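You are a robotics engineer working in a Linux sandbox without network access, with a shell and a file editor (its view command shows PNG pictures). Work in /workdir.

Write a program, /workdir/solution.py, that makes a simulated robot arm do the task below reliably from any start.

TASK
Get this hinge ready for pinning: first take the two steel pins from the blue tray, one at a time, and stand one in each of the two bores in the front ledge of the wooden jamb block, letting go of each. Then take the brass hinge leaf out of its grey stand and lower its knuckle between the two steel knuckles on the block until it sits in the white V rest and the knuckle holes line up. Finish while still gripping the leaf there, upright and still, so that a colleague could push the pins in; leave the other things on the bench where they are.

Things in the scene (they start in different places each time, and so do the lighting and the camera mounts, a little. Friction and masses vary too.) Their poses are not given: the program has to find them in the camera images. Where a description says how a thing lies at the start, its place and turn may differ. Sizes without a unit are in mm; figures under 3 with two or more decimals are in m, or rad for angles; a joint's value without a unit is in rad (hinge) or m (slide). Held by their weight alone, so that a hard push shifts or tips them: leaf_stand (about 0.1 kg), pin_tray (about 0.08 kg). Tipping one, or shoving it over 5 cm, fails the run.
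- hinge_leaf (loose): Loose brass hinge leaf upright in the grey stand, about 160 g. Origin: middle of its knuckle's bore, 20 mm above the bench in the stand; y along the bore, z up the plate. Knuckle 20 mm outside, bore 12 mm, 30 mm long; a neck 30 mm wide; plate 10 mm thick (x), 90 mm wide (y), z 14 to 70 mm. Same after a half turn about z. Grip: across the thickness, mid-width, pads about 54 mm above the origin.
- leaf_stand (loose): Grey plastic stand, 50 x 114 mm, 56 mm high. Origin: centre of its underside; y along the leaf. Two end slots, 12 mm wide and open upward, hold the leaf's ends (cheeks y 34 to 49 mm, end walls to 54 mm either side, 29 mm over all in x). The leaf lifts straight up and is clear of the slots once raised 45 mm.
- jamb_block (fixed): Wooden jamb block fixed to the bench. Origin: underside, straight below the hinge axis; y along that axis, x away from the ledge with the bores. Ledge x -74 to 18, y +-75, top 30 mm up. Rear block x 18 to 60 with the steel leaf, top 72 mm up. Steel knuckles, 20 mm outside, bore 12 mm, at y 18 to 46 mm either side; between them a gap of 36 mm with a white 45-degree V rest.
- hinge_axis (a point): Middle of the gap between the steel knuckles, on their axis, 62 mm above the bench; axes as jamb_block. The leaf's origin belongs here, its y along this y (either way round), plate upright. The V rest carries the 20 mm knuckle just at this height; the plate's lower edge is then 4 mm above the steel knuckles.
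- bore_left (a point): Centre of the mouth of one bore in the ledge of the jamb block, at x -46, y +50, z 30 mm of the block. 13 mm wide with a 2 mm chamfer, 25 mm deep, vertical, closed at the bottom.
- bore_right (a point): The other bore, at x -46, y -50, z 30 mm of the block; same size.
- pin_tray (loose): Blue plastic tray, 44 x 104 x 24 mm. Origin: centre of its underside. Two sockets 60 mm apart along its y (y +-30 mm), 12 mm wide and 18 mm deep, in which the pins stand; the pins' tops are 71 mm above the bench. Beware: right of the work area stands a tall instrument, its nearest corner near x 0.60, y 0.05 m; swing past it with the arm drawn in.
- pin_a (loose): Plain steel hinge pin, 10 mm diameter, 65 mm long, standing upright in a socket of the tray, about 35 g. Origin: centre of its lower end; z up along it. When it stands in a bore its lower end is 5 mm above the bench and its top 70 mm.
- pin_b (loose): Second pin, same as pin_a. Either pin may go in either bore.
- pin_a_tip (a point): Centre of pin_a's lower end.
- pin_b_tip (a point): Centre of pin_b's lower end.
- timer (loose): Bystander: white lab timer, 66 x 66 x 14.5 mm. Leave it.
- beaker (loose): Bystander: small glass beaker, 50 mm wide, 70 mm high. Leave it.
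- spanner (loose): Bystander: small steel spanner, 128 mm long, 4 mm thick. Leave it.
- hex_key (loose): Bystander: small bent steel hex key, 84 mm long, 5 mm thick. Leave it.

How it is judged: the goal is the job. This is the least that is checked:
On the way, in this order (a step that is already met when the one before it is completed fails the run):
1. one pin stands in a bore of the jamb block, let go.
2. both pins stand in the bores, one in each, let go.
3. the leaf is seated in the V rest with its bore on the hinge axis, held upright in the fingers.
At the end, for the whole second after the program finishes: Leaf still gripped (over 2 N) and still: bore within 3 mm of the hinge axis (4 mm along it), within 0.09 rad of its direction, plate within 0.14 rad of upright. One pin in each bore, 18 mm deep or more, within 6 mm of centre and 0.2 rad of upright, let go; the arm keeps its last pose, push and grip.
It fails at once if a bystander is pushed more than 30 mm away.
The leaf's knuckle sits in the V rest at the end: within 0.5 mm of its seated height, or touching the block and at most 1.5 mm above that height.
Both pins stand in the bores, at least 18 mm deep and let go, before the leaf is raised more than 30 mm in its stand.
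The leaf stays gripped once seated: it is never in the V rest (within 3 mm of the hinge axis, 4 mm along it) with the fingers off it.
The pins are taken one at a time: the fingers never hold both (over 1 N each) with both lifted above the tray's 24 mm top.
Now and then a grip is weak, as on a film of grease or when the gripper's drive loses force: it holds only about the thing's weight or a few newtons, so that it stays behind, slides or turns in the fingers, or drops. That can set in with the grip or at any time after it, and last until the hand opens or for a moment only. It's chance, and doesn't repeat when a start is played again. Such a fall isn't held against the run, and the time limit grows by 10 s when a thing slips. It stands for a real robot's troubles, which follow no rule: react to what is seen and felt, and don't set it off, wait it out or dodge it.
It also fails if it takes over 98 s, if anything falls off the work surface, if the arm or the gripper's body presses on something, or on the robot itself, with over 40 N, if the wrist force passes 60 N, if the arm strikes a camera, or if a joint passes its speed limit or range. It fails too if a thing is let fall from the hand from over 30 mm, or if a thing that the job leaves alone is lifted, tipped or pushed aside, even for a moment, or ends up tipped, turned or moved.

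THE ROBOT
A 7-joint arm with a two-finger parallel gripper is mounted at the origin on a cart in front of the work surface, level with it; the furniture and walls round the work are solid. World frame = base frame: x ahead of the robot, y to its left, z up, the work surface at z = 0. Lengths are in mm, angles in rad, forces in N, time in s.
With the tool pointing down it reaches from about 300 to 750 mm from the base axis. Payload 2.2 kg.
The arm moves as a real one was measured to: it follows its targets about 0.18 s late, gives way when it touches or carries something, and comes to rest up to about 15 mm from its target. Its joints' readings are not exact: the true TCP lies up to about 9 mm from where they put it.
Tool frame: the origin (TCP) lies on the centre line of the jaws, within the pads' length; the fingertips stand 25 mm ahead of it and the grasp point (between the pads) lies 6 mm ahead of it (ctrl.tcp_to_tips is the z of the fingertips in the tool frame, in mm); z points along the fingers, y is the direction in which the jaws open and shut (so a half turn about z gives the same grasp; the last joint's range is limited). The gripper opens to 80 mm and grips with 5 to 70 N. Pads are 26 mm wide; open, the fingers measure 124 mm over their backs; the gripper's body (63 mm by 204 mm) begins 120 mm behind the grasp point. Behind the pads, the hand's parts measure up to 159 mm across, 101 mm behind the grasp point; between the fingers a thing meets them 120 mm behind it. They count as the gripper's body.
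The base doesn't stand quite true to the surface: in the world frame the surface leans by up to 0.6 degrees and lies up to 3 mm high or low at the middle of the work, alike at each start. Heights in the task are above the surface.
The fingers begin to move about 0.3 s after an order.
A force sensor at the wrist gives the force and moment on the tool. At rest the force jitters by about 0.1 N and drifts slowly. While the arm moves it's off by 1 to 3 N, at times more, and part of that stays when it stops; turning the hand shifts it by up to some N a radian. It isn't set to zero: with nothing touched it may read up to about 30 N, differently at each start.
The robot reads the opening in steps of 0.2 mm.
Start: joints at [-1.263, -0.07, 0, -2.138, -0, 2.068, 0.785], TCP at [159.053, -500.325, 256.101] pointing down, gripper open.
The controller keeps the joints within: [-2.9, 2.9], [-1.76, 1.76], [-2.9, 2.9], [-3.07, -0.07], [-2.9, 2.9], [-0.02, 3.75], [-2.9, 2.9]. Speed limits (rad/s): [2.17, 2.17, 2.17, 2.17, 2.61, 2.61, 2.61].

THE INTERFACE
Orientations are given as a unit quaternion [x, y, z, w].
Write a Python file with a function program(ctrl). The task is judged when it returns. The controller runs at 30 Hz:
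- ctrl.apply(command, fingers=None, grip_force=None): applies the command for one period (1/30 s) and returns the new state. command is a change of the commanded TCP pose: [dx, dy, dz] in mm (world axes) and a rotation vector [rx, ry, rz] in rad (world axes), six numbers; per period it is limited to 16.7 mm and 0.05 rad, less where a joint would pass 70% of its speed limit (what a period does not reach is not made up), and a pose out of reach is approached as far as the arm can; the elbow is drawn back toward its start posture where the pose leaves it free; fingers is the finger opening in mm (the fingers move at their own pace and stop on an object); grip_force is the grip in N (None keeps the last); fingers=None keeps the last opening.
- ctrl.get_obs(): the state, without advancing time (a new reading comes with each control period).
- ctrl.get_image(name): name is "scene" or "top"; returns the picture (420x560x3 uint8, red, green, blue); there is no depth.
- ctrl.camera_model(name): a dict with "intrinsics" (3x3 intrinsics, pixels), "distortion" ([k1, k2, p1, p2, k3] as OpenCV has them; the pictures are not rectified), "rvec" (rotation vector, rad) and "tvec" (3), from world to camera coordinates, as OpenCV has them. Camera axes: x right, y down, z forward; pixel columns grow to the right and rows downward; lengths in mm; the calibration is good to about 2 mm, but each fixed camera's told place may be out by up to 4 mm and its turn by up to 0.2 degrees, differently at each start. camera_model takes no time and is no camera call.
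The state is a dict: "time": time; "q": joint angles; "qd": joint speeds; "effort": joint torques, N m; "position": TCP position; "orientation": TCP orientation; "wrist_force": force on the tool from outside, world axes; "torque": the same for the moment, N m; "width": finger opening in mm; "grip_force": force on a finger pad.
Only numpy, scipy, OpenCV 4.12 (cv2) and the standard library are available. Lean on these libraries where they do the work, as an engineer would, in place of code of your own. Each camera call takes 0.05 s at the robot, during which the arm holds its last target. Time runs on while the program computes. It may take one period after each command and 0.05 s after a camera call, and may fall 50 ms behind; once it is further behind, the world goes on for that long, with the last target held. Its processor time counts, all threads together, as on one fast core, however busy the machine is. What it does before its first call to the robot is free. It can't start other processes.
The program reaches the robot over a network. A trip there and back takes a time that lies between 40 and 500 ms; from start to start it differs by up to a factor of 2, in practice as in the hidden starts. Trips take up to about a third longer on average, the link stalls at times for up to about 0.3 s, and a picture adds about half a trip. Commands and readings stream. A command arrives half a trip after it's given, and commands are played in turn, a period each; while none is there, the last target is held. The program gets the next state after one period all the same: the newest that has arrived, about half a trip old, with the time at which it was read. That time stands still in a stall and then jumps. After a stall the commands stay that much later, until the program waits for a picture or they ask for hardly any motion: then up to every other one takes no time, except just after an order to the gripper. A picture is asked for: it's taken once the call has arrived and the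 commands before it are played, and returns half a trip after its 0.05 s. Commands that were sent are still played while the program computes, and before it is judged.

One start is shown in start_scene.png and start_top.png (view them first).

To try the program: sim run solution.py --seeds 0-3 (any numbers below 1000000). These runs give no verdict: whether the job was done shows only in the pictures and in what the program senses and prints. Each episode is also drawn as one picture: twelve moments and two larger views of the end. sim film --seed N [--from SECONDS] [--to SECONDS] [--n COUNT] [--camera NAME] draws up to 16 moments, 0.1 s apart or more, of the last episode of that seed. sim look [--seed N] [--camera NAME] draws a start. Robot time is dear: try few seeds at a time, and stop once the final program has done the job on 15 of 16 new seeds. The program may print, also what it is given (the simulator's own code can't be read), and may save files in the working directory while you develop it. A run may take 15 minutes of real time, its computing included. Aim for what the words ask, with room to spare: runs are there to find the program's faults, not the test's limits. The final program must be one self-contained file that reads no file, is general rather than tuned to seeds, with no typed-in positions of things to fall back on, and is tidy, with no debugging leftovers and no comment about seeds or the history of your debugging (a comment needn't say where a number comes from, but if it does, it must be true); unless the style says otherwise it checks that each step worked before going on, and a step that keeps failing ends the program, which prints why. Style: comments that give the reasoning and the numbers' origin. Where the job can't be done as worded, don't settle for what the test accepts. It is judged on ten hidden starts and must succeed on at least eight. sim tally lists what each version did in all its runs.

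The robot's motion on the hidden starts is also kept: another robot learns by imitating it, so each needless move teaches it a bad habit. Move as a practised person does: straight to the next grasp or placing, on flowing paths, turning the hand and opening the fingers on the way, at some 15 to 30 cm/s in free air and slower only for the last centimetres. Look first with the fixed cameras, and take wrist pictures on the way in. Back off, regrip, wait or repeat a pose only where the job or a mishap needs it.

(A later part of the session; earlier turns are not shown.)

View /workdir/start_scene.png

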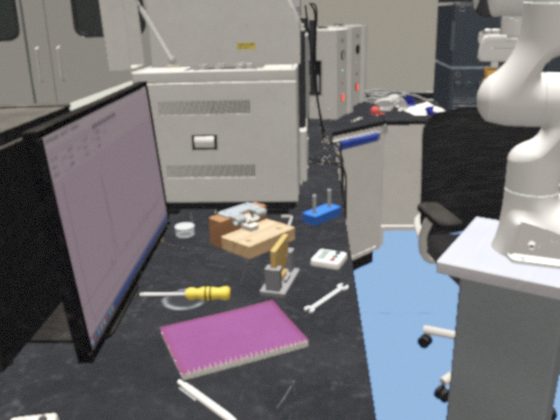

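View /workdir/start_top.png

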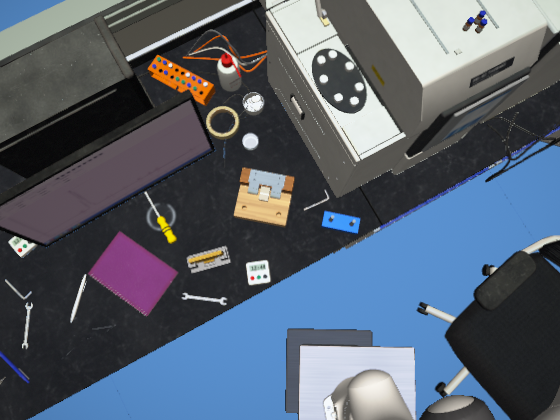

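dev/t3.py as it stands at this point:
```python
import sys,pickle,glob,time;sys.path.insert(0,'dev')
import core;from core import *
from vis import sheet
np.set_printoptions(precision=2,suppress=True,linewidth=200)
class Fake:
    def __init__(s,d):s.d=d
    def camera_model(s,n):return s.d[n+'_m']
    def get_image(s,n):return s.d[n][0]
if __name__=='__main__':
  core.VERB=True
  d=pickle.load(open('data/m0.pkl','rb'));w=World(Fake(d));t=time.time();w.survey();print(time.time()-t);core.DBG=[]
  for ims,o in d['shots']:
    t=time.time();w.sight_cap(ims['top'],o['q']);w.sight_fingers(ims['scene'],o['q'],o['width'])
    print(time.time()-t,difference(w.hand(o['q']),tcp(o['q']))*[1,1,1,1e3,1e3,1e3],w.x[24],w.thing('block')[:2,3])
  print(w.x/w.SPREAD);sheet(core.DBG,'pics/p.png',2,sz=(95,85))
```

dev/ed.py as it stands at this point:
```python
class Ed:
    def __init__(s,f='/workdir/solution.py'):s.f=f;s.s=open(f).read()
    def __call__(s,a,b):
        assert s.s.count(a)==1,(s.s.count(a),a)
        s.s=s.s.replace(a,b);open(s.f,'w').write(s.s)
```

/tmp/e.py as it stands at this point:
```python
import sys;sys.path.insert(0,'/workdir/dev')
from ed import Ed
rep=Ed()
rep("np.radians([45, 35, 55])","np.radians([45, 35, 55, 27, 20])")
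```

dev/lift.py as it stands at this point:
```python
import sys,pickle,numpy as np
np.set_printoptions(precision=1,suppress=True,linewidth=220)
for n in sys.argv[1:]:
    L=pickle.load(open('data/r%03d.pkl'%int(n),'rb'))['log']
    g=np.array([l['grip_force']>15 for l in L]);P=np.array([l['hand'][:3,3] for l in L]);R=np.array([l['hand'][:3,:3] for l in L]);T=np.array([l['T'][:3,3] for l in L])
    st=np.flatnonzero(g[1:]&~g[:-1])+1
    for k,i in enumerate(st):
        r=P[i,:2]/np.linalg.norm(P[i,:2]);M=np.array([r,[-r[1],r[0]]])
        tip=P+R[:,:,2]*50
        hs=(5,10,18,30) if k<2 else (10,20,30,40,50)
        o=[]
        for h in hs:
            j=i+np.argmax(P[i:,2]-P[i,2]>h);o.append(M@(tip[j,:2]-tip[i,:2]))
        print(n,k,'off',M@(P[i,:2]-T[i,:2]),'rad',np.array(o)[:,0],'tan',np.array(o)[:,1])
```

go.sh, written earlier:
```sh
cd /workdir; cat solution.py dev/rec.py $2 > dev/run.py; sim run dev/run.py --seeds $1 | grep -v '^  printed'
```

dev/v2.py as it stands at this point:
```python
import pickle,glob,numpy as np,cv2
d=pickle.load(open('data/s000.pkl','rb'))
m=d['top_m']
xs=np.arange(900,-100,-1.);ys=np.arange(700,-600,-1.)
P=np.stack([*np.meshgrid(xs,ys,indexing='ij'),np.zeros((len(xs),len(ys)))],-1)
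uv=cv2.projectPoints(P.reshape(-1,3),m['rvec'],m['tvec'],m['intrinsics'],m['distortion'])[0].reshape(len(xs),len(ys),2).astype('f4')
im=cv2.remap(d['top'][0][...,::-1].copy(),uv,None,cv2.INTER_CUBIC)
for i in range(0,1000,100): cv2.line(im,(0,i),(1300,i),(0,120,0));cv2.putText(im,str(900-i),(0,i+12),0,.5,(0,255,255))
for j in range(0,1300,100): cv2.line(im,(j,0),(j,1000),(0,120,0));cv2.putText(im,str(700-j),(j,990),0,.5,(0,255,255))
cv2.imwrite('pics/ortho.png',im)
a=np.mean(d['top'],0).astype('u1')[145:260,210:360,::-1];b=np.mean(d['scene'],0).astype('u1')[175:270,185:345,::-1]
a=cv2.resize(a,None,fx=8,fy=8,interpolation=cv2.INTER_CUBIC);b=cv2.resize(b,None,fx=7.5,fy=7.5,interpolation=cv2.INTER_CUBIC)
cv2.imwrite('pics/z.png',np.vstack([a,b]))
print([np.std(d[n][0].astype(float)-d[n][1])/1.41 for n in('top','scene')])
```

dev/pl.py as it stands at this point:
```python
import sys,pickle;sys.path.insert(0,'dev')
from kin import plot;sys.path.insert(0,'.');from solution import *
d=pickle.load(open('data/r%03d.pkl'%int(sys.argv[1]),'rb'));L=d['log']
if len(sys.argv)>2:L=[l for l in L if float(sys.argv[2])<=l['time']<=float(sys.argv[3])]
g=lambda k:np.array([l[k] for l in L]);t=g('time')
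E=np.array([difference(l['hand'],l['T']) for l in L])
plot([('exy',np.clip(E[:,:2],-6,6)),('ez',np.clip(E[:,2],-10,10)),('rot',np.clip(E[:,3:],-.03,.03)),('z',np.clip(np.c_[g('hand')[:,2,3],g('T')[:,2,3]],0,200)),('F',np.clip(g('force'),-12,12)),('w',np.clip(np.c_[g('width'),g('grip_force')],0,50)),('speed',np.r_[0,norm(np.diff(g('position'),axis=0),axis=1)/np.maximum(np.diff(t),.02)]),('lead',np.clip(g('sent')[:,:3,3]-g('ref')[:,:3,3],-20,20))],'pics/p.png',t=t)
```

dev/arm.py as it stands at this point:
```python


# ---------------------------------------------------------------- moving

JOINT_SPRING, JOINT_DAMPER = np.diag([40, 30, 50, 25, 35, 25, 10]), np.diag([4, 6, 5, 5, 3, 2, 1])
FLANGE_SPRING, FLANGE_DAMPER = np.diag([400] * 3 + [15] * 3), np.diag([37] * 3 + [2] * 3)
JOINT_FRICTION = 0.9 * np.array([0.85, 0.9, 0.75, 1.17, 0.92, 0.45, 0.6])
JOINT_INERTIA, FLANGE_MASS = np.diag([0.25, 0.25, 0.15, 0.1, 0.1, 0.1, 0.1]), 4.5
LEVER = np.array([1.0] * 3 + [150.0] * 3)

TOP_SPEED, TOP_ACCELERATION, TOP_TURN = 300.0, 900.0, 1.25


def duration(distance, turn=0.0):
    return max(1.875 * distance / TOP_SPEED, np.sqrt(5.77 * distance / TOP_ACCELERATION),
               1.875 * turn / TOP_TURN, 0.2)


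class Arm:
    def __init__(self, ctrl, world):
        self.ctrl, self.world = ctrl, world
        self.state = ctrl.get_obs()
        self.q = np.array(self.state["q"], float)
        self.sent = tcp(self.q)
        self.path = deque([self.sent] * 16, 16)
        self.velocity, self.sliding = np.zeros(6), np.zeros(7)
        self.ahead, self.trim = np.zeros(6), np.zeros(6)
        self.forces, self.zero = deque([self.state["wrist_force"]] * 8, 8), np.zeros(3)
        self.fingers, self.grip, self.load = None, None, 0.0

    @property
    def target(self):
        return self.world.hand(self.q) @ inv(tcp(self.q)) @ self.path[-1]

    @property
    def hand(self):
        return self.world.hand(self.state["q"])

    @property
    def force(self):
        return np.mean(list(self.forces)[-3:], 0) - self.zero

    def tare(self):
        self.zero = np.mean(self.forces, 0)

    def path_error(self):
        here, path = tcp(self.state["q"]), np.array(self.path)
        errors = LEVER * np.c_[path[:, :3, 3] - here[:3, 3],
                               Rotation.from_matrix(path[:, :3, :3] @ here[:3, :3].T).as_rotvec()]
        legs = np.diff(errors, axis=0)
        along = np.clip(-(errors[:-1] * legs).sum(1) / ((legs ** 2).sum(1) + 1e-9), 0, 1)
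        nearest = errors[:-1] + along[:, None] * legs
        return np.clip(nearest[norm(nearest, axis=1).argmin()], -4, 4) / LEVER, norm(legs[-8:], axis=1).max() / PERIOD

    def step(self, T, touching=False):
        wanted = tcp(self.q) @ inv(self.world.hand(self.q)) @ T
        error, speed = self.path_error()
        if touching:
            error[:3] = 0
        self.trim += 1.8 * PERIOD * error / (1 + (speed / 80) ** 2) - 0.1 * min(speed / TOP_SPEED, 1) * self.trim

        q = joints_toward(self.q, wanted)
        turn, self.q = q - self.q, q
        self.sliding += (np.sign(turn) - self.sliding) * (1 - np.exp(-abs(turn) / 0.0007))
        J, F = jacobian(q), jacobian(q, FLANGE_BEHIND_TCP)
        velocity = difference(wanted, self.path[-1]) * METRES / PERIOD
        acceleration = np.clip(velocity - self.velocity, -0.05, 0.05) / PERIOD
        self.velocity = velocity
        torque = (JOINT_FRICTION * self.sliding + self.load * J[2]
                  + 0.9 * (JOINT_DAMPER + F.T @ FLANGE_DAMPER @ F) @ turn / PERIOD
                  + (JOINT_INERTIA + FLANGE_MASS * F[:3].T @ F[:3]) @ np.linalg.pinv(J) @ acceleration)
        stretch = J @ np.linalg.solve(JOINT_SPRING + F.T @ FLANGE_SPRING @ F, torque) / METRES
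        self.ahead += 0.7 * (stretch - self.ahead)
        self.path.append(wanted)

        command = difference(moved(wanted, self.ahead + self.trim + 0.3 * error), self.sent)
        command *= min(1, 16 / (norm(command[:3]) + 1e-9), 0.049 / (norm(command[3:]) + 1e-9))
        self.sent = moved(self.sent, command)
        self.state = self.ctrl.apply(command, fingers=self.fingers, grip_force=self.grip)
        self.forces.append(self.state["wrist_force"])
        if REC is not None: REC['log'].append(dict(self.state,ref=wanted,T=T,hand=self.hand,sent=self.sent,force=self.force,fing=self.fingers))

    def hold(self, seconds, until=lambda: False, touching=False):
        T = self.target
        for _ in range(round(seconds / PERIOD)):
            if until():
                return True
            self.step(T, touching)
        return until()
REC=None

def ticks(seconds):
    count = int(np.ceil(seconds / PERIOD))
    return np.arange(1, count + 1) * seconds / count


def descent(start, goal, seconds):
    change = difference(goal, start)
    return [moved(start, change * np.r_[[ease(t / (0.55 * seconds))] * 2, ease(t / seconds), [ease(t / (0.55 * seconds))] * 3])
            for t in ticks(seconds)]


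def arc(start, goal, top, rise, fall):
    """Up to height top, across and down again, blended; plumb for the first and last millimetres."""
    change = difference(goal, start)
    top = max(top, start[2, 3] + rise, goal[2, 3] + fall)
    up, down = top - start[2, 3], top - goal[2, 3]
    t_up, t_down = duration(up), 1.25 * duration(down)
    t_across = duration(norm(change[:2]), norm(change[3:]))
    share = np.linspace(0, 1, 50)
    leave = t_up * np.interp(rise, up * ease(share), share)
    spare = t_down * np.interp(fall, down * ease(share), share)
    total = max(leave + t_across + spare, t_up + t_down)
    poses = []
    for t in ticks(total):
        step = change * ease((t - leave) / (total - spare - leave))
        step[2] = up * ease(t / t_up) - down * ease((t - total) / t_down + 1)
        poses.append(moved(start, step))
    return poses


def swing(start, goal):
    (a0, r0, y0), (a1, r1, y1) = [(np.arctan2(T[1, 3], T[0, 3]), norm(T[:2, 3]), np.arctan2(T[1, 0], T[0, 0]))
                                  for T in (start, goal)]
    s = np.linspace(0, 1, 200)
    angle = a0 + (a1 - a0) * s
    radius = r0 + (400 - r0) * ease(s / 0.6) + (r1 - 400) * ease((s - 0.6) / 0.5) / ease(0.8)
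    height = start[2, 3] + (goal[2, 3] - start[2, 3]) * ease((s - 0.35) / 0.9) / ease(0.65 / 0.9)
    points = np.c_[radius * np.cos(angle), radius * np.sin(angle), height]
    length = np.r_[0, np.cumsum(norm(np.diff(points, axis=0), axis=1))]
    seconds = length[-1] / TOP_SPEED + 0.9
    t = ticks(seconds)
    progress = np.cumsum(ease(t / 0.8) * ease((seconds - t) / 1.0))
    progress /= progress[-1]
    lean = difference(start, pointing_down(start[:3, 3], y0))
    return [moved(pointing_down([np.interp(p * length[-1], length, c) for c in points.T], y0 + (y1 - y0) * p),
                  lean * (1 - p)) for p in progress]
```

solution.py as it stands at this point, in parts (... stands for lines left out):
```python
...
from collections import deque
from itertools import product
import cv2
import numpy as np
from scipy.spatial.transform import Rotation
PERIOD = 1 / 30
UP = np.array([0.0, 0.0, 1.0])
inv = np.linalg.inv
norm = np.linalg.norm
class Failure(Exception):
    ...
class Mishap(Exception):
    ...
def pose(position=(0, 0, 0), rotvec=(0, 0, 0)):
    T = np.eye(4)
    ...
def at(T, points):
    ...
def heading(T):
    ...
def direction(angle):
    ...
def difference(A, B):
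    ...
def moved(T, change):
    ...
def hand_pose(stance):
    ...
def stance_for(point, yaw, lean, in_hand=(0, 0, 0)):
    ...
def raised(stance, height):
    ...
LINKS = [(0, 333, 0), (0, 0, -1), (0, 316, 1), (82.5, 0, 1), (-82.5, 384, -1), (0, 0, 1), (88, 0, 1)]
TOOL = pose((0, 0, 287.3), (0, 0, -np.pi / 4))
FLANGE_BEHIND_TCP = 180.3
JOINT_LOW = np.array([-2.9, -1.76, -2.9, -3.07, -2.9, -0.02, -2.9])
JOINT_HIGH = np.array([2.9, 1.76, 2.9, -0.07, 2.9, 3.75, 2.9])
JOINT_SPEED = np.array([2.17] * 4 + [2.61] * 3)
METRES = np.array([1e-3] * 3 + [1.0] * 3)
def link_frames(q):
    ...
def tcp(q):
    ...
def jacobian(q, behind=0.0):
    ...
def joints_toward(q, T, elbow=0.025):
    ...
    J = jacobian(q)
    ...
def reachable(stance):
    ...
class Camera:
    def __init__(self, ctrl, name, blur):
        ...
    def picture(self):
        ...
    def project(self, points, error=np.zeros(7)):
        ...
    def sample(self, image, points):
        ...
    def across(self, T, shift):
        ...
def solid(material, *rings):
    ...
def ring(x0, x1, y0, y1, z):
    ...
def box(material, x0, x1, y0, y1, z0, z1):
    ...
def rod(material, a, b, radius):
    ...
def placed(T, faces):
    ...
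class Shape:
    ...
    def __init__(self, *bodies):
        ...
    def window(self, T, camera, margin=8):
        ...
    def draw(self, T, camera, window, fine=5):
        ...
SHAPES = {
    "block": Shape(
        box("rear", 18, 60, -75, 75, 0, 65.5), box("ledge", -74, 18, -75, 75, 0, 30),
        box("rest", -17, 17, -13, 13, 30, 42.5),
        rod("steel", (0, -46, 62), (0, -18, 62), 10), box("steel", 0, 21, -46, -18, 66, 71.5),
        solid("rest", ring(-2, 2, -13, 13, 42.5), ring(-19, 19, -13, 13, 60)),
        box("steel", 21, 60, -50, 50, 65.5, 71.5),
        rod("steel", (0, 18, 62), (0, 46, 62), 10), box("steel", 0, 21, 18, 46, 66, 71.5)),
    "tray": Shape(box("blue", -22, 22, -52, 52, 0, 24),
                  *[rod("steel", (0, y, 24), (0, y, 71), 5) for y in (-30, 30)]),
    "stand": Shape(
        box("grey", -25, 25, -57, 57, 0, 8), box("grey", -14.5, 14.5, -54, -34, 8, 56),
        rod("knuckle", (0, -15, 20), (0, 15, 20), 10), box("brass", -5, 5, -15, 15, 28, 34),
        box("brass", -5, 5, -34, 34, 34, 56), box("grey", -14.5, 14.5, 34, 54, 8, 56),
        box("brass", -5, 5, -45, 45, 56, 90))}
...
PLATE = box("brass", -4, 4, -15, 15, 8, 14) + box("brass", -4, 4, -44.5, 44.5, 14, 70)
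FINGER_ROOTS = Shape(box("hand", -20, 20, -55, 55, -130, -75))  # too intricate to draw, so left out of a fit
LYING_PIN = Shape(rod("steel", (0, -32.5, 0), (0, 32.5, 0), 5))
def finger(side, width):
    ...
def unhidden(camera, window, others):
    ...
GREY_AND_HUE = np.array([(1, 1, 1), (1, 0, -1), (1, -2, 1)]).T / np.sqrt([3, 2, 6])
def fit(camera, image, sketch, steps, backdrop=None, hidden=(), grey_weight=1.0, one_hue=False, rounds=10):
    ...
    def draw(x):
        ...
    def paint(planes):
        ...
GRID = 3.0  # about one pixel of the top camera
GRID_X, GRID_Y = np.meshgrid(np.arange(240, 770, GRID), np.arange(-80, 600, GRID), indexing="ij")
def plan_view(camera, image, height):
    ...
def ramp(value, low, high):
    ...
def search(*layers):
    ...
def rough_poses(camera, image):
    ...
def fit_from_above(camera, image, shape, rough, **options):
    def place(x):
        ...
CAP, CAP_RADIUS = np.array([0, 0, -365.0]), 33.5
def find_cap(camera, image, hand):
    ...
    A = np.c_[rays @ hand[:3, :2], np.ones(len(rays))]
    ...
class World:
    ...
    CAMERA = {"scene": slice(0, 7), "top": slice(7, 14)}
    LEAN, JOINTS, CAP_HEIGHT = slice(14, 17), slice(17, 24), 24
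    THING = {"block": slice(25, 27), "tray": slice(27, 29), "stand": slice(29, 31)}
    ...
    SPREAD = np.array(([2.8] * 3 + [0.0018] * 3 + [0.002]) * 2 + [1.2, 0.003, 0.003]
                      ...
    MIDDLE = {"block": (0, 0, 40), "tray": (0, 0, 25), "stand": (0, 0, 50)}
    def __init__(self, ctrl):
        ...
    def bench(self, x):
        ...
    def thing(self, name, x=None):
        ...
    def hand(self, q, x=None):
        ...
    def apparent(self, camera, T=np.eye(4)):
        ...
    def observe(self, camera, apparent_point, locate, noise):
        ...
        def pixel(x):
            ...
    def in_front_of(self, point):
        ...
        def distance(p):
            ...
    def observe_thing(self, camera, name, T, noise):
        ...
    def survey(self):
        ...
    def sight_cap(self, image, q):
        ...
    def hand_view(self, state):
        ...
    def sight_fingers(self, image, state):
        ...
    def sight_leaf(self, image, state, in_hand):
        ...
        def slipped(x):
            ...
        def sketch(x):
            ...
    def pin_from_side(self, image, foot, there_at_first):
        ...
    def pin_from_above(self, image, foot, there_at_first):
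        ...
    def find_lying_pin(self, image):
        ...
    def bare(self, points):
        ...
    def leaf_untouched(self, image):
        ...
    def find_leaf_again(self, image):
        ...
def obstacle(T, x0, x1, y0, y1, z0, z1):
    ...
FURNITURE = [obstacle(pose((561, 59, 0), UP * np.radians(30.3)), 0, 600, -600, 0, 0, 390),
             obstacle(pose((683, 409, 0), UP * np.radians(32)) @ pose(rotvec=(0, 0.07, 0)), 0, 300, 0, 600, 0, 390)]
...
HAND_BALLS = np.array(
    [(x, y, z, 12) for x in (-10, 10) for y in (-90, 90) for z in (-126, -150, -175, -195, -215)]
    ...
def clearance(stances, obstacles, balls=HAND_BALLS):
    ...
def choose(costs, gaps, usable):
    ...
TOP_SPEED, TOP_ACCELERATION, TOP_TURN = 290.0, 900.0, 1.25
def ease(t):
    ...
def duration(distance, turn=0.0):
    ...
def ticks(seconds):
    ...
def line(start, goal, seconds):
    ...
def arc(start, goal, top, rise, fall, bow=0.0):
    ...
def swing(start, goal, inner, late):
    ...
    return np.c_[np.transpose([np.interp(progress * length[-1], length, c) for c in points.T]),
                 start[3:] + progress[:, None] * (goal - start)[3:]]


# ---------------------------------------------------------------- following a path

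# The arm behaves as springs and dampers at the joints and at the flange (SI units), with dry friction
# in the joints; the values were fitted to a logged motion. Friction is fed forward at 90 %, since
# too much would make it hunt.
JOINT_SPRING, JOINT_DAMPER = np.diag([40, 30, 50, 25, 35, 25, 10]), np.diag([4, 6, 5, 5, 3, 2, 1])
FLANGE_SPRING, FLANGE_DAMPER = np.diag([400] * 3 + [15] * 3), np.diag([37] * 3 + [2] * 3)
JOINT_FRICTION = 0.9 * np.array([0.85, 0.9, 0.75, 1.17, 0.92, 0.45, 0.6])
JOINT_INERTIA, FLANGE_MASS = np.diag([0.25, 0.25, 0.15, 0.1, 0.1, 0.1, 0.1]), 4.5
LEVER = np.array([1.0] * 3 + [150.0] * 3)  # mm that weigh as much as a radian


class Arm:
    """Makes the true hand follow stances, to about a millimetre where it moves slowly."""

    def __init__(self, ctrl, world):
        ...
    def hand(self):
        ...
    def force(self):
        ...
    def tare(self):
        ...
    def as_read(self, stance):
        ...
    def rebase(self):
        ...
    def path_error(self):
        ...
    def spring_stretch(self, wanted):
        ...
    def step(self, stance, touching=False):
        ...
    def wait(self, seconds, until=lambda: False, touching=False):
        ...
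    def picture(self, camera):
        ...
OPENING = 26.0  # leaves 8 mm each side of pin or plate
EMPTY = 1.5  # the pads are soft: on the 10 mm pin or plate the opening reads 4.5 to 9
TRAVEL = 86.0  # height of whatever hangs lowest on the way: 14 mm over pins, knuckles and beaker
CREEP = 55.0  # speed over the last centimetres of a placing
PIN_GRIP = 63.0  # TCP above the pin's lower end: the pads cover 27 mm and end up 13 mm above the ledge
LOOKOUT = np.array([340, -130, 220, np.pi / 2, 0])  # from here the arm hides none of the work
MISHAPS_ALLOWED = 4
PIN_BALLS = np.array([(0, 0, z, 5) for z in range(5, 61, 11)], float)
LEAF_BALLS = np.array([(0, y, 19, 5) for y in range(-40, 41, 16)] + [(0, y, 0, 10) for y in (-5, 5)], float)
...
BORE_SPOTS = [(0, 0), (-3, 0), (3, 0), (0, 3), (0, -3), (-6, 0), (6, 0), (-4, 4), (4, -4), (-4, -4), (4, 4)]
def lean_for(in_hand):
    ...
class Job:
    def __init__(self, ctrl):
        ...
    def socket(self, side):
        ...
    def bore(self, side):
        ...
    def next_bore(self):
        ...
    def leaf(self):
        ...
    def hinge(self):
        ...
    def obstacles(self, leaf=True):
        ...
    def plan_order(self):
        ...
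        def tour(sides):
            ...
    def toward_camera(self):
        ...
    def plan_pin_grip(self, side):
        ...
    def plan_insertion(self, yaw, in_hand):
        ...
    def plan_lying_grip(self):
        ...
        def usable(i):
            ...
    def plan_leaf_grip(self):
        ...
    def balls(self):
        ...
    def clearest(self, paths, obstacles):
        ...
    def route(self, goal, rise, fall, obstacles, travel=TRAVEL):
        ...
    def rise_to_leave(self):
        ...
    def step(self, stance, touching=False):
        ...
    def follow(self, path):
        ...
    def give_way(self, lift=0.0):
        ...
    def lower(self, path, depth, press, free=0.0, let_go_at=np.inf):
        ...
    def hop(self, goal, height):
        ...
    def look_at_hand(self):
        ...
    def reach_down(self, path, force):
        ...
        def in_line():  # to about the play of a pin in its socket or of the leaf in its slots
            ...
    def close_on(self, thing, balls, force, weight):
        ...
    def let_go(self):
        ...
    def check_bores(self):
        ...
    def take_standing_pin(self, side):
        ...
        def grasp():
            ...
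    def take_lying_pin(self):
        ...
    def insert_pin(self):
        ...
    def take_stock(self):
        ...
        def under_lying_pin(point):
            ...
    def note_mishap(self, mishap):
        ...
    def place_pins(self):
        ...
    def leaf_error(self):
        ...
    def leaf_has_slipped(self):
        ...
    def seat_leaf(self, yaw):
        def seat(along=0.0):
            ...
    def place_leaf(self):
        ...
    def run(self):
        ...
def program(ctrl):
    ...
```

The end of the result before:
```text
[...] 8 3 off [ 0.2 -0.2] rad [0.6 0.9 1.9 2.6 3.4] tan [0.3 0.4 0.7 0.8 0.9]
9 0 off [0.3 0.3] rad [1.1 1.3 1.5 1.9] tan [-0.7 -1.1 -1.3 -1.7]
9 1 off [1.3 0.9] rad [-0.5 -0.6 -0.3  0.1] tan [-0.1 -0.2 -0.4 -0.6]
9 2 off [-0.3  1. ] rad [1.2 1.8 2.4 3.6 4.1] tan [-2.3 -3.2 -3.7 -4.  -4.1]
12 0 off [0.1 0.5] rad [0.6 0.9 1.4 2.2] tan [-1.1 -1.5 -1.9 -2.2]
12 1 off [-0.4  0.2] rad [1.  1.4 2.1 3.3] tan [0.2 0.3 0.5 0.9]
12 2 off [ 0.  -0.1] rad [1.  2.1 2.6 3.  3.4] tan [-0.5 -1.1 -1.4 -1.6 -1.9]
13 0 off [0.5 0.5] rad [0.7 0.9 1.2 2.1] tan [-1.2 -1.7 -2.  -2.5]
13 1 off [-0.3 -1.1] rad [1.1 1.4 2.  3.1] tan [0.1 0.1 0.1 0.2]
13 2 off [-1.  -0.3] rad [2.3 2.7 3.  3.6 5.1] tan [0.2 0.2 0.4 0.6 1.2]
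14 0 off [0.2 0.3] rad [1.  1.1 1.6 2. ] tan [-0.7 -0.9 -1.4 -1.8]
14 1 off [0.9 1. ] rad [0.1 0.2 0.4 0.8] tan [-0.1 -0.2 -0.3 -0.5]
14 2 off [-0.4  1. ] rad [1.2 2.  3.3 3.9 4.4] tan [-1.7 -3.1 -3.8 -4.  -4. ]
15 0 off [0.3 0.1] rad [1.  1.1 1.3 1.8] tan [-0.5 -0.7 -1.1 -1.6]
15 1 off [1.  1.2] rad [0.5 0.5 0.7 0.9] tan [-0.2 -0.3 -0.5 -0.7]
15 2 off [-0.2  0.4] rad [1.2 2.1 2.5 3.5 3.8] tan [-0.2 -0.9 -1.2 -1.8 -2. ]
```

```bash
cd /workdir && ls dev; cat dev/armsim.py
```

```text
a1.py
a2.py
a3.py
arm.py
armsim.py
avg.py
cal.py
clr.py
core.py
df.py
ed.py
go.sh
hy.py
hy2.py
inj.py
job.py
kin.py
lay.py
lf.py
lf2.py
lf3.py
lift.py
ly.py
ly2.py
pl.py
plan.py
probe.py
probe2.py
rec.py
run.py
sh.py
t1.py
t2.py
t3.py
tr.py
trk.py
v.py
v2.py
v3.py
vis.py
import sys;sys.path.insert(0,'/workdir/dev')
from kin import *
MS=[4.97,.647,3.23,3.59,1.226,1.667,.735+.9]
CM=np.array([[.004,.002,-.05],[-.003,-.029,.003],[.028,.039,-.067],[-.053,.104,.027],[-.012,.041,-.038],[.06,-.014,-.01],[0,0,.12]])
IN=[[.7,.7,.009],[.008,.028,.026],[.037,.036,.011],[.026,.02,.028],[.036,.029,.009],[.002,.004,.005],[.018,.016,.007]]
def mass(F):
    M=np.eye(7)*.1;Z=np.array([f[:3,2] for f in F]);O=np.array([f[:3,3] for f in F])/1000
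    for j in range(7):
        R=F[j][:3,:3];c=O[j]+R@CM[j];Jv=np.cross(Z,c-O).T;Jw=Z.T.copy();Jv[:,j+1:]=0;Jw[:,j+1:]=0
        M+=MS[j]*Jv.T@Jv+Jw.T@R@np.diag(IN[j])@R.T@Jw
    return M
class Sim:
    tcp_to_tips=25.
    def __init__(s,fr=(.85,.9,.8,1.2,1.,.55,.57),delay=3,k=.025,bias=np.zeros(7),kx=400,ds=1):
        s.q=Q0.copy();s.v=np.zeros(7);s.qc=Q0.copy();s.p,s.R=fkj(Q0)[:2];s.fr=np.array(fr);s.delay=delay;s.k=k;s.f=np.zeros(7);s.t=0;s.bias=bias;s.kx=kx;s.ds=ds
        s.H=[s.obs()]*(delay+1);s.true=[]
    def obs(s):
        p,R=fkj(s.q)[:2]
        return dict(time=s.t,q=s.q.copy(),qd=s.v.copy(),position=p,orientation=Rot.from_matrix(R).as_quat(),wrist_force=np.zeros(3),torque=np.zeros(3),width=80.,grip_force=0.)
    def get_obs(s): return s.H[-1-s.delay]
    def run(s):
        _,_,J,F=fkj(s.q,107);M=mass(F)
        K=np.diag([40,30,50,25,35,25,10.])+J.T@np.diag([s.kx]*3+[15]*3)@J;D=s.ds*(np.diag([4,6,5,5,3,2,1.])+J.T@np.diag([37]*3+[2]*3)@J)
        h=1/120;A=np.linalg.inv(M+h*D)
        for i in range(4):
            v=A@(M@s.v+h*(K@(s.qc-s.q)+s.bias+s.f))
            for it in range(8):
                for j in range(7):
                    n=min(max(s.f[j]-v[j]/(h*A[j,j]),-s.fr[j]),s.fr[j]);v=v+h*A[:,j]*(n-s.f[j]);s.f[j]=n
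            s.v=v;s.q=s.q+h*v
        s.t+=1/30;s.H.append(s.obs())
    def apply(s,c,fingers=None,grip_force=None):
        c=np.array(c);s.p=s.p+c[:3];s.R=Rot.from_rotvec(c[3:]).as_matrix()@s.R;s.qc=ik(s.qc,s.p,s.R,s.k);s.run();return s.get_obs()
if __name__=='__main__':
    import pickle
    from scipy.optimize import least_squares
    np.set_printoptions(precision=3,suppress=True,linewidth=200)
    L=pickle.load(open('data/m0.pkl','rb'))['log'][:570];g=lambda k:np.array([l[2][k] for l in L]);t=g('time')
    P=np.array([l[0] for l in L]);w=np.array([np.diff(t[max(i-6,0):i+2]).max()<.08 for i in range(len(t))])*1./(1+np.abs(g('qd')).max(1)*10)
    def run(x):
        s=Sim(x[:7],3,x[7]/40,np.r_[0,x[8],0,x[9],x[10],x[11],0],x[12]*400,x[13]);O=[]
        for i,(p,y,o) in enumerate(L):
            if i and t[i]-t[i-1]>.2:
                for _ in range(9):s.run()
            O.append(s.apply(np.r_[p-s.p,Rot.from_matrix(down(y)@s.R.T).as_rotvec()]))
        return np.array([o['position'] for o in O]),np.array([o['q'] for o in O])
    x0=np.r_[.85,.9,.8,1.2,1.,.55,.57,1,0,0,0,0,1,1]
    def res(x):
        p,q=run(x);return np.r_[(np.c_[p-g('position'),(q-g('q'))*200]*w[:,None]).ravel(),(x-x0)*3]
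    def jac(x):
        r=res(x);return np.array([(res(x+np.eye(14)[i]*.02)-r)/.02 for i in range(14)]).T
    r=least_squares(res,x0,jac,max_nfev=6);print(r.x,r.fun.std());p,q=run(r.x)
    plot([('xyz'[i],np.clip(np.c_[g('position')[:,i]-P[:,i],p[:,i]-P[:,i]],-12,12)) for i in range(3)]+[('dq',np.clip(q-g('q'),-.02,.02))],'pics/p.png')
```

```bash
cd /workdir && cat > dev/lift2.py <<'EOF'
import sys,pickle,time;sys.path[:0]=['dev','.']
from solution import *
import solution as S,armsim
from t3 import Fake
np.set_printoptions(precision=1,suppress=True,linewidth=220)
d=pickle.load(open('data/s000.pkl','rb'))
def trial(tag):
  out=[];ends=[]
  for g in ([480,300,77,1.6,0],[510,60,77,1.5,.5],[430,430,77,1.8,0]):
    g=np.array(g,float)
    w=World(Fake(d));a=Arm(armsim.Sim(fr=(.85,.9,.75,1.17,.92,.45,.6),delay=5),w)
    s=np.array([620,260,70,2.2,0.])
    for p in swing(a.stance,s,400,1):a.step(p)
    a.wait(.5)
    for p in arc(s,g,126,32,46):a.step(p)
    a.wait(.7);H=[a.hand];ends.append(a.hand[:3,3]-g[:3])
    for p in arc(g,s+[0,0,80,0,0],171,75,14):a.step(p);H.append(a.hand)
    H=np.array(H);P=H[:,:3,3];tip=P+H[:,:3,2]*50;r=P[0,:2]/norm(P[0,:2]);M=np.array([r,[-r[1],r[0]]])
    o=np.array([M@(tip[np.argmax(P[:,2]-P[0,2]>h),:2]-tip[0,:2]) for h in (10,20,30,40,50)]);print(tag,'rad',o[:,0],'tan',o[:,1],'end',ends[-1])
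if __name__=='__main__':
  trial('now')
  src=open('solution.py').read()
  def variant(M):
    def ss(self,wanted):
        q = joints_toward(self.q, wanted)
        turn, self.q = q - self.q, q
        self.sliding += (np.sign(turn) - self.sliding) * (1 - np.exp(-abs(turn) / 0.0007))
        velocity = difference(wanted, self.recent[-1]) * METRES / PERIOD
        acceleration = np.clip(velocity - self.velocity, -0.05, 0.05) / PERIOD
        self.velocity = velocity
        J, F = jacobian(q), jacobian(q, FLANGE_BEHIND_TCP)
        torque = (JOINT_FRICTION * self.sliding + self.load * J[2]
                  + 0.9 * (JOINT_DAMPER + F.T @ FLANGE_DAMPER @ F) @ turn / PERIOD
                  + M(q,F) @ np.linalg.pinv(J) @ acceleration)
        return J @ np.linalg.solve(JOINT_SPRING + F.T @ FLANGE_SPRING @ F, torque) / METRES
    Arm.spring_stretch=ss
  variant(lambda q,F:armsim.mass(link_frames(q)));trial('full')
  variant(lambda q,F:armsim.mass(link_frames(q))*.6);trial('full.6')
  variant(lambda q,F:np.zeros((7,7)));trial('none')
EOF
OMP_NUM_THREADS=1 python3 dev/lift2.py
```

```text
now rad [-5.1 -4.9 -4.6 -4.  -3.9] tan [-0.2 -0.4 -0.5 -0.6 -0.5] end [2.6 0.8 0.8]
now rad [0.4 0.2 0.3 0.6 0.7] tan [-0.4 -0.5 -0.5 -0.4 -0.3] end [ 0.4 -0.6 -3.2]
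now rad [-4.4 -4.3 -4.1 -3.6 -3.5] tan [-0.3 -0.6 -0.7 -0.7 -0.7] end [2.2 1.4 1.4]
full rad [-1.2 -2.1 -2.4 -2.4 -2.4] tan [ 0.4  0.2 -0.1 -0.2 -0.2] end [ 1.4 -0.1 -0.2]
full rad [1. 1. 1. 1. 1.] tan [0.1 0.  0.  0.  0.1] end [-0.2 -0.7 -2.6]
full rad [-1.5 -1.8 -2.  -1.9 -1.9] tan [ 0.  -0.1 -0.3 -0.4 -0.4] end [1.1 0.1 0.4]
full.6 rad [-5.5 -5.9 -5.4 -5.1 -4.7] tan [ 0.3  0.1 -0.1 -0.2 -0.2] end [2.8 0.7 1.2]
full.6 rad [ 0.2 -0.4 -0.5 -0.4 -0.4] tan [-0.4 -0.6 -0.6 -0.6 -0.5] end [ 0.5 -0.4 -3. ]
full.6 rad [-4.6 -4.9 -4.5 -4.1 -3.7] tan [ 0.2  0.  -0.1 -0.2 -0.2] end [2.2 1.  1.8]
none rad [-7.8 -6.7 -5.8 -5.  -3.6] tan [0.6 0.5 0.5 0.4 0.3] end [3.3 0.6 1.1]
none rad [-3.3 -3.7 -3.6 -3.  -2.6] tan [-1.6 -1.6 -1.6 -1.4 -1.3] end [ 2.   0.2 -3. ]
none rad [-8.9 -8.2 -7.5 -6.  -5.4] tan [0.7 0.6 0.5 0.4 0.4] end [3.6 1.8 2.2]
```

```bash
cd /workdir && cat > dev/reg.py <<'EOF'
import sys,pickle;sys.path[:0]=['dev','.']
from solution import *
import armsim
np.set_printoptions(precision=2,suppress=True,linewidth=220)
X=[];Y=[];Y0=[];V=[]
for n in (6,7,9,10,12,13,14,15):
    L=pickle.load(open('data/r%03d.pkl'%n,'rb'))['log'];q=np.array(L[0]['q']);sl=np.zeros(7);v0=np.zeros(6);prev=L[0]['ref'];Fs=[];lead=[];ah=[];vel=[]
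    f=0;ld=0
    for l in L:
        w=l['ref'];q2=joints_toward(q,w);turn=q2-q;q=q2;sl+=(np.sign(turn)-sl)*(1-np.exp(-abs(turn)/.0007))
        v=difference(w,prev)*METRES/PERIOD;a=np.clip(v-v0,-.05,.05)/PERIOD;v0=v;prev=w
        J,F=jacobian(q),jacobian(q,FLANGE_BEHIND_TCP);C=J@inv(JOINT_SPRING+F.T@FLANGE_SPRING@F)/METRES[:,None];qd=turn/PERIOD;qa=np.linalg.pinv(J)@a
        load=(1.6 if l['grip_force']>40 else .35 if l['grip_force']>10 else 0)
        T=np.c_[np.diag(sl),np.diag(qd),np.eye(7),F[:3].T@F[:3]@qd,F[3:].T@F[3:]@qd,JOINT_INERTIA@qa,F[:3].T@F[:3]@qa,armsim.mass(link_frames(q))@qa,load*J[2]]
        f=f+.3*(C@T-f);ld=ld+.3*(difference(l['sent'],w)-ld);Fs.append(f);lead.append(ld);vel.append(v[:3]*1000)
    R=np.array([l['ref'][:3,3] for l in L]);t=np.array([l['time'] for l in L])
    for i in range(20,len(L)):
        l=L[i]
        if np.diff(t[i-12:i+1]).max()>.09 or norm(l['force'])>3.5:continue
        p=l['position'];s=np.linspace(i-12,i-3,91);c=np.array([np.interp(s,np.arange(len(L)),R[:,k]) for k in range(3)]).T
        k=norm(c-p,axis=1).argmin();j=int(round(s[k]));v=vel[j]
        if norm(v)<30 or k in(0,90):continue
        u=v/norm(v);P=np.eye(3)-np.outer(u,u);e=p-c[k]
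        X.append(P@Fs[j][:3]);Y.append(P@(lead[j][:3]-e));Y0.append(P@e);V.append(np.r_[v,p,n])
X=np.array(X);Y=np.array(Y);V=np.array(V)
x0=np.r_[JOINT_FRICTION,.9*np.diag(JOINT_DAMPER),np.zeros(7),.9*37,.9*2,1,4.5,0,1]
sd=np.r_[[.2]*7,[1.5]*7,[.3]*7,10,1,.5,2,.5,.2]
A=X.reshape(-1,len(x0));b=Y.ravel()
def rep(x,tag):
    r=Y-X@x;up=(V[:,2]>.95*norm(V[:,:3],axis=1));dn=(-V[:,2]>.95*norm(V[:,:3],axis=1));rad=V[:,3:5]/norm(V[:,3:5],axis=1)[:,None];rr=(r[:,:2]*rad).sum(1);tt=r[:,1]*rad[:,0]-r[:,0]*rad[:,1]
    print(tag,'rms %.2f'%r.std(),'up rad %.2f±%.2f tan %.2f±%.2f  down rad %.2f±%.2f tan %.2f±%.2f'%(rr[up].mean(),rr[up].std(),tt[up].mean(),tt[up].std(),rr[dn].mean(),rr[dn].std(),tt[dn].mean(),tt[dn].std()))
print(len(Y),np.std(Y0));rep(x0,'now')
for tag,m in(('all',np.ones(27)),('nomass',np.r_[np.ones(25),0,1]),('fr+bias',np.r_[np.ones(7),np.zeros(7),np.ones(7),np.zeros(6)]),('fr',np.r_[np.ones(7),np.zeros(20)]),('bias',np.r_[np.zeros(14),np.ones(7),np.zeros(6)])):
    s=sd*m;z=np.linalg.solve((A*s).T@(A*s)+60*np.eye(len(s)),(A*s).T@(b-A@x0));x=x0+s*z;rep(x,tag);print('  ',x[:7],x[7:14],x[14:21],x[21:])
EOF
OMP_NUM_THREADS=1 python3 dev/reg.py
```

```text
3420 1.3743499678747104
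now rms 1.48 up rad -1.76±1.21 tan 0.32±1.28  down rad 0.86±1.04 tan -0.01±1.02
all rms 0.90 up rad 0.06±0.99 tan 0.05±1.24  down rad 0.24±0.72 tan -0.18±1.02
   [0.8  0.93 0.73 1.07 0.94 0.43 0.62] [5.01 7.39 5.31 6.14 3.85 2.63 0.62] [ 0.02  0.29 -0.14 -0.06  0.12 -0.14  0.07] [38.37  1.68  0.23  2.4   0.59  0.99]
nomass rms 0.98 up rad 0.04±0.99 tan 0.09±1.24  down rad 0.22±0.79 tan -0.19±1.02
   [0.81 0.93 0.73 1.07 0.93 0.42 0.61] [4.93 7.16 5.26 5.97 3.54 2.43 0.61] [ 0.03  0.3  -0.11 -0.03  0.11 -0.16  0.04] [34.57  1.52  1.47  4.51  0.    0.96]
fr+bias rms 1.12 up rad -0.71±1.29 tan 0.03±1.21  down rad 0.31±0.90 tan -0.11±1.16
   [0.58 1.34 0.57 1.26 1.04 0.48 0.64] [3.6 5.4 4.5 4.5 2.7 1.8 0.9] [ 0.11  0.25 -0.09 -0.09  0.02 -0.08 -0.01] [33.3  1.8  1.   4.5  0.   1. ]
fr rms 1.15 up rad -0.96±1.29 tan 0.06±1.19  down rad 0.21±0.93 tan -0.06±1.16
   [0.57 1.31 0.55 1.25 1.05 0.47 0.63] [3.6 5.4 4.5 4.5 2.7 1.8 0.9] [0. 0. 0. 0. 0. 0. 0.] [33.3  1.8  1.   4.5  0.   1. ]
bias rms 1.46 up rad -1.56±1.22 tan 0.29±1.30  down rad 1.05±1.07 tan -0.03±1.00
   [0.77 0.81 0.68 1.05 0.83 0.41 0.54] [3.6 5.4 4.5 4.5 2.7 1.8 0.9] [-0.12  0.21  0.29 -0.05 -0.15 -0.11  0.06] [33.3  1.8  1.   4.5  0.   1. ]
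```

```bash
cd /workdir && cp solution.py dev/sol_v11.py && cat > /tmp/e.py <<'EOF'
import sys;sys.path.insert(0,'/workdir/dev')
from ed import Ed
rep=Ed()
rep('''in the joints; the values were fitted to a logged motion. Friction is fed forward at 90 %, since
# too much would make it hunt.
JOINT_SPRING, JOINT_DAMPER = np.diag([40, 30, 50, 25, 35, 25, 10]), np.diag([4, 6, 5, 5, 3, 2, 1])
FLANGE_SPRING, FLANGE_DAMPER = np.diag([400] * 3 + [15] * 3), np.diag([37] * 3 + [2] * 3)
JOINT_FRICTION = 0.9 * np.array([0.85, 0.9, 0.75, 1.17, 0.92, 0.45, 0.6])
JOINT_INERTIA, FLANGE_MASS = np.diag([0.25, 0.25, 0.15, 0.1, 0.1, 0.1, 0.1]), 4.5
''','''and a little unbalanced weight in the joints. The values were fitted to logged motions.
JOINT_SPRING = np.diag([40, 30, 50, 25, 35, 25, 10])
JOINT_DAMPER = np.diag([4.6, 7.0, 5.2, 5.8, 3.4, 2.3, 0.7])
JOINT_FRICTION = np.array([0.8, 0.9, 0.72, 1.07, 0.9, 0.42, 0.58])
JOINT_UNBALANCE = np.array([0, 0.3, -0.1, 0, 0.1, -0.15, 0])
JOINT_INERTIA = np.diag([0.37, 0.37, 0.22, 0.15, 0.15, 0.15, 0.15])
FLANGE_SPRING, FLANGE_DAMPER, FLANGE_MASS = np.diag([400] * 3 + [15] * 3), np.diag([34] * 3 + [1.5] * 3), 4.5
''')
rep('''(JOINT_FRICTION * self.sliding + self.load * J[2]
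                  + 0.9 * (JOINT''','''(JOINT_FRICTION * self.sliding + JOINT_UNBALANCE + self.load * J[2]
                  + (JOINT''')
EOF
python3 /tmp/e.py; (cat dev/inj.py; echo "PLAN={1:(1,15),4:(1,15)}") > /tmp/i1.py; bash dev/go.sh 38,74 /tmp/i1.py; python3 dev/lift.py 16 17; sim tally | tail -2
```

```text
seed 38: ran (37.18 s, 1.02 s of it while the program computed)
  peaks (forces smoothed over 0.04 s; joint_speed as a share of its limit): {'wrist_N': 9.52, 'joint_speed': 0.55}
    4.5 look True [1.27 0.3  2.2 ]
    6.1 closed [-0.51 -0.1  61.45] [512.49 116.81  69.     2.19   0.  ] 7.011000000000001
    6.1 INJECT
    Mishap: it slipped out of the fingers
    10.5 closed [-0.79 -0.46 57.57] [512.49 116.81  69.     2.19   0.  ] 7.011000000000001
    13.1 lower short 1.1 xy [-0.05  0.68] F [ 0.61 -0.28  0.11] maxF 0.8
    15.7 closed [ 0.67  0.97 58.7 ] [522.97 175.89  69.     2.19   0.  ] 7.182
    18.8 lower short 1.5 xy [-0.95  0.82] F [-0.15 -0.17  2.9 ] maxF 2.9
    21.3 side None False
    21.3 closed [ 1.45 -1.71 53.76] [481.61 435.31  77.     1.57   0.  ] 7.866
    21.3 INJECT
    Mishap: it slipped out of the fingers
    27.3 stock [] [-1, 1] None
    32.5 closed [ 0.01  0.07 56.28] [482.82 434.54  77.     1.58   0.  ] 7.866
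    35.4 lower short 5.4 xy [0.86 1.1 ] F [-1.52 -0.95  7.25] maxF 7.2
    35.4 sight_leaf [-5.58  0.22 -4.73]
    35.4 leaf_error [ 0.99  1.18 -0.67] -0.002
    35.4 leaf_error [ 0.99  1.18 -0.67] -0.002
    Done: both pins stand in their bores and the leaf is held in the V rest.
    data/r017.pkl
       grip change t=6.5 F=23.5 w=7.2 z=81
       grip change t=6.5 F=4.5 w=8.2 z=86
       grip change t=6.6 F=0.0 w=10.4 z=94
       grip change t=16.6 F=12.4 w=7.0 z=149
       grip change t=16.7 F=4.1 w=8.4 z=148
       grip change t=16.7 F=2.9 w=8.9 z=147
       grip change t=16.8 F=30.4 w=5.6 z=146
       grip change t=22.1 F=23.4 w=8.7 z=92
       grip change t=22.2 F=0.0 w=10.4 z=99
       grip change t=22.8 F=0.0 w=1.2 z=172
seed 74: ran (29.03 s, 0.59 s of it while the program computed)
  peaks (forces smoothed over 0.04 s; joint_speed as a share of its limit): {'wrist_N': 9.39, 'joint_speed': 0.48}
    4.6 look True [ 0.46 -0.54  0.79]
    6.5 closed [-0.68 -0.66 60.42] [454.53 192.02  69.     2.17   0.  ] 7.011000000000001
    6.5 INJECT
    Mishap: it slipped out of the fingers
    10.5 closed [-0.35  0.33 57.51] [454.53 192.02  69.     2.17   0.  ] 7.182
    12.7 lower short 0.8 xy [-0.05  0.4 ] F [ 0.19  0.43 -0.36] maxF 0.7
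    15.0 closed [-0.2  -0.66 58.02] [430.54 247.02  69.     2.17   0.  ] 7.011000000000001
    17.6 lower short 1.4 xy [ 0.11 -0.31] F [ 0.87 -0.53  0.39] maxF 0.9
    20.1 closed [-10.39   0.07  52.4 ] [554.39 451.15  77.     1.76  -0.21] 7.866
    20.1 INJECT
    Mishap: it slipped out of the fingers
    24.3 closed [-12.16  -0.24  52.66] [554.39 451.15  77.     1.76  -0.21] 7.866
    27.4 lower short 5.3 xy [0.94 0.41] F [-2.42 -1.27  8.22] maxF 8.2
    27.4 sight_leaf [-3.46  0.4  -2.14]
    27.4 leaf_error [ 0.91  0.36 -0.73] -0.003
    27.4 leaf_error [ 0.91  0.36 -0.73] -0.003
    Done: both pins stand in their bores and the leaf is held in the V rest.
    data/r016.pkl
       grip change t=6.9 F=8.6 w=7.9 z=85
       grip change t=6.9 F=0.5 w=9.7 z=91
       grip change t=7.6 F=0.0 w=0.9 z=150
       grip change t=20.9 F=35.9 w=8.2 z=89
       grip change t=20.9 F=5.9 w=9.7 z=95
       grip change t=21.6 F=0.0 w=0.7 z=168
seed 38 drawn, picture: /workdir/pics/film_38_38.png
seed 74 drawn, picture: /workdir/pics/film_38_74.png
2 run
16 0 off [0.7 0.8] rad [ 0.4 -0.1 -0.1  0.1] tan [-1.2 -1.9 -2.2 -2.8]
16 1 off [-0.1  0.3] rad [1.1 1.2 1.6 2.1] tan [-0.6 -1.1 -1.7 -2. ]
16 2 off [1.  0.2] rad [0.5 0.6 0.8 0.8 0.8] tan [-0.8 -1.4 -1.7 -1.8 -2. ]
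16 3 off [-0.2 -0.2] rad [0.4 0.7 1.4 1.7 1.9] tan [0.4 1.1 1.7 2.1 2.2]
16 4 off [0.8 0.8] rad [-0.2 -0.5 -0.6 -0.8 -1. ] tan [-0.4 -0.5 -0.6 -0.8 -0.9]
17 0 off [0.  0.5] rad [0.2 0.2 0.2 0.8] tan [-1.2 -1.5 -1.7 -2.2]
17 1 off [0.4 0.9] rad [1.1 1.1 1.3 1.6] tan [-0.1 -0.1 -0.2 -0.3]
17 2 off [-0.5 -0.8] rad [0.7 1.5 1.9 2.3 2.2] tan [-0.  -0.  -0.  -0.1 -0.1]
17 3 off [-22.5 -35. ] rad [39.7 38.7 75.9 75.4 74.8] tan [201.5 201.3  91.7  91.9  92. ]
17 4 off [ 0.4 -2.1] rad [0.3 0.5 0.9 1.3 1.6] tan [0.6 1.  1.2 1.3 1.6]
17 5 off [0.1 0.1] rad [0.2 0.4 0.7 0.7 0.8] tan [-0.9 -1.3 -1.8 -1.8 -2.1]
version 12, dev/run.py: 2 runs, on seeds 38,74; peak wrist force 10 N, highest fall 10 mm, largest shift of a thing to be left alone 3 mm
The program as it stands hasn't run.
```

```bash
cd /workdir && cat > /tmp/e.py <<'EOF'
import sys;sys.path.insert(0,'/workdir/dev')
from ed import Ed
rep=Ed()
rep('''        return J @ np.linalg.solve(JOINT_SPRING + F.T @ FLANGE_SPRING @ F, torque) / METRES
''','''        stretch = J @ np.linalg.solve(JOINT_SPRING + F.T @ FLANGE_SPRING @ F, torque)
        return (stretch - 0.04 * velocity) / METRES  # 0.04 s of the lag is left in, lest the hand overshoot
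''')
EOF
python3 /tmp/e.py; bash dev/go.sh 3,27,62; python3 dev/lift.py 18 19 20; sim tally | tail -2
```

```text
seed 3: ran (25.58 s, 0.7 s of it while the program computed)
  peaks (forces smoothed over 0.04 s; joint_speed as a share of its limit): {'wrist_N': 7.94, 'joint_speed': 0.45}
    5.2 look True [ 0.67 -0.32  0.58]
    6.9 closed [-0.29 -0.2  62.37] [488.89 321.28  69.     2.25   0.  ] 7.182
    9.6 lower short 1.4 xy [ 0.16 -0.27] F [-0.25 -0.47  0.48] maxF 0.5
    11.8 closed [ 0.63 -0.03 62.43] [489.16 381.28  69.     2.24   0.  ] 5.13
    14.5 lower short 1.1 xy [-0.14  0.05] F [ 0.44  0.46 -0.33] maxF 1.4
    18.6 closed [-4.22  1.03 59.45] [504.96  43.92  77.     1.31  -0.42] 7.866
    23.8 lower short 5.8 xy [ 0.73 -0.95] F [-1.41 -1.05  7.73] maxF 7.7
    23.8 sight_leaf [-1.64 -0.69 -0.79]
    23.8 leaf_error [ 0.78 -1.06 -0.33] -0.001
    23.8 leaf_error [ 0.78 -1.06 -0.33] -0.001
    Done: both pins stand in their bores and the leaf is held in the V rest.
    data/r020.pkl
       grip change t=9.0 F=12.4 w=6.7 z=85
       grip change t=9.0 F=6.8 w=7.7 z=84
seed 27: ran (23.54 s, 0.6 s of it while the program computed)
  peaks (forces smoothed over 0.04 s; joint_speed as a share of its limit): {'wrist_N': 8.0, 'joint_speed': 0.53}
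    5.6 look True [0.63 0.48 1.63]
    7.4 closed [-0.17 -0.49 62.45] [523.97 476.29  69.     2.51   0.  ] 6.840000000000001
    10.3 lower short 1.2 xy [-0.16 -0.14] F [ 0.15  0.03 -0.18] maxF 0.7
    12.6 side None False
    13.2 closed [ 0.06 -0.22 62.63] [515.96 416.83  69.     2.25   0.  ] 6.840000000000001
    16.2 lower short 1.0 xy [ 0.44 -1.08] F [-0.68 -0.38 -0.4 ] maxF 0.6
    19.0 closed [ 0.6  -0.44 55.88] [456.02 268.33  77.     1.6    0.  ] 8.037
    21.8 lower short 5.9 xy [ 0.36 -0.51] F [-2.32  0.17  8.3 ] maxF 8.4
    21.8 sight_leaf [-2.4   0.27 -3.35]
    21.8 leaf_error [ 0.41 -0.68 -0.14] 0.003
    21.8 leaf_error [ 0.41 -0.68 -0.14] 0.003
    Done: both pins stand in their bores and the leaf is held in the V rest.
    data/r019.pkl
seed 62: ran (22.03 s, 0.57 s of it while the program computed)
  peaks (forces smoothed over 0.04 s; joint_speed as a share of its limit): {'wrist_N': 8.36, 'joint_speed': 0.46}
    5.0 look True [ 1.36 -0.07  1.92]
    6.7 closed [-0.66 -0.42 62.92] [550.59 157.19  69.     2.21   0.  ] 6.840000000000001
    9.3 lower short 1.3 xy [-0.19  0.7 ] F [0.38 0.48 0.3 ] maxF 0.4
    11.7 closed [ 0.55 -0.05 62.07] [564.05 215.66  69.     2.21   0.  ] 6.840000000000001
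    14.8 lower short 1.4 xy [-0.1   0.56] F [ 0.05 -0.77  1.23] maxF 3.0
    17.4 closed [-0.53 -0.77 54.31] [383.39 338.33  77.     1.94   0.  ] 7.866
    20.4 lower short 5.9 xy [ 1.93 -0.64] F [-1.45 -0.9   7.63] maxF 7.6
    20.4 sight_leaf [-3.44 -0.67 -3.66]
    20.4 leaf_error [ 2.16 -0.5  -0.18] 0.001
    20.4 leaf_error [ 2.16 -0.5  -0.18] 0.001
    Done: both pins stand in their bores and the leaf is held in the V rest.
    data/r018.pkl
       grip change t=11.9 F=9.2 w=7.4 z=68
       grip change t=11.9 F=3.8 w=8.6 z=68
       grip change t=12.0 F=3.0 w=8.7 z=68
       grip change t=12.1 F=10.3 w=7.4 z=73
       grip change t=12.1 F=30.1 w=5.1 z=75
seed 3 drawn, picture: /workdir/pics/film_41_3.png
seed 27 drawn, picture: /workdir/pics/film_41_27.png
seed 62 drawn, picture: /workdir/pics/film_41_62.png
3 run
18 0 off [0.3 0.7] rad [0.4 0.2 0.2 0.2] tan [-1.1 -1.4 -1.7 -2.1]
18 1 off [ 0.3 -0.4] rad [0.3 0.2 0.3 0.3] tan [-0.1 -0.2 -0.3 -0.5]
18 2 off [ 0.6 -0.5] rad [-0.   0.  -0.  -0.2 -0.4] tan [-0.2 -0.3 -0.5 -0.6 -0.5]
18 3 off [1.1 0.2] rad [-0.4 -0.3 -0.2 -0.2 -0.3] tan [-0.2 -0.3 -0.4 -0.6 -0.7]
19 0 off [0.5 0.2] rad [0.1 0.1 0.1 0.1] tan [-1.6 -1.6 -1.6 -1.6]
19 1 off [0.3 0. ] rad [1.  0.6 0.4 0.1] tan [-0.  -0.1 -0.2 -0.3]
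19 2 off [ 0.2 -0.7] rad [0.3 0.6 1.1 1.1 1.1] tan [0.3 0.5 0.9 0.9 1.2]
20 0 off [0.3 0.3] rad [0.7 0.6 0.4 0.3] tan [-0.5 -0.9 -1.6 -1.7]
20 1 off [ 0.2 -0.5] rad [0.4 0.3 0.3 0.4] tan [-0.2 -0.4 -0.8 -1.2]
20 2 off [-0.8  0.2] rad [1.1 1.3 1.6 1.6 1.5] tan [ 0.3  0.  -0.2 -0.4 -0.4]
version 13, dev/run.py: 3 runs, on seeds 3,27,62; peak wrist force 8 N, highest fall 0 mm, largest shift of a thing to be left alone 2 mm
The program as it stands hasn't run.
```

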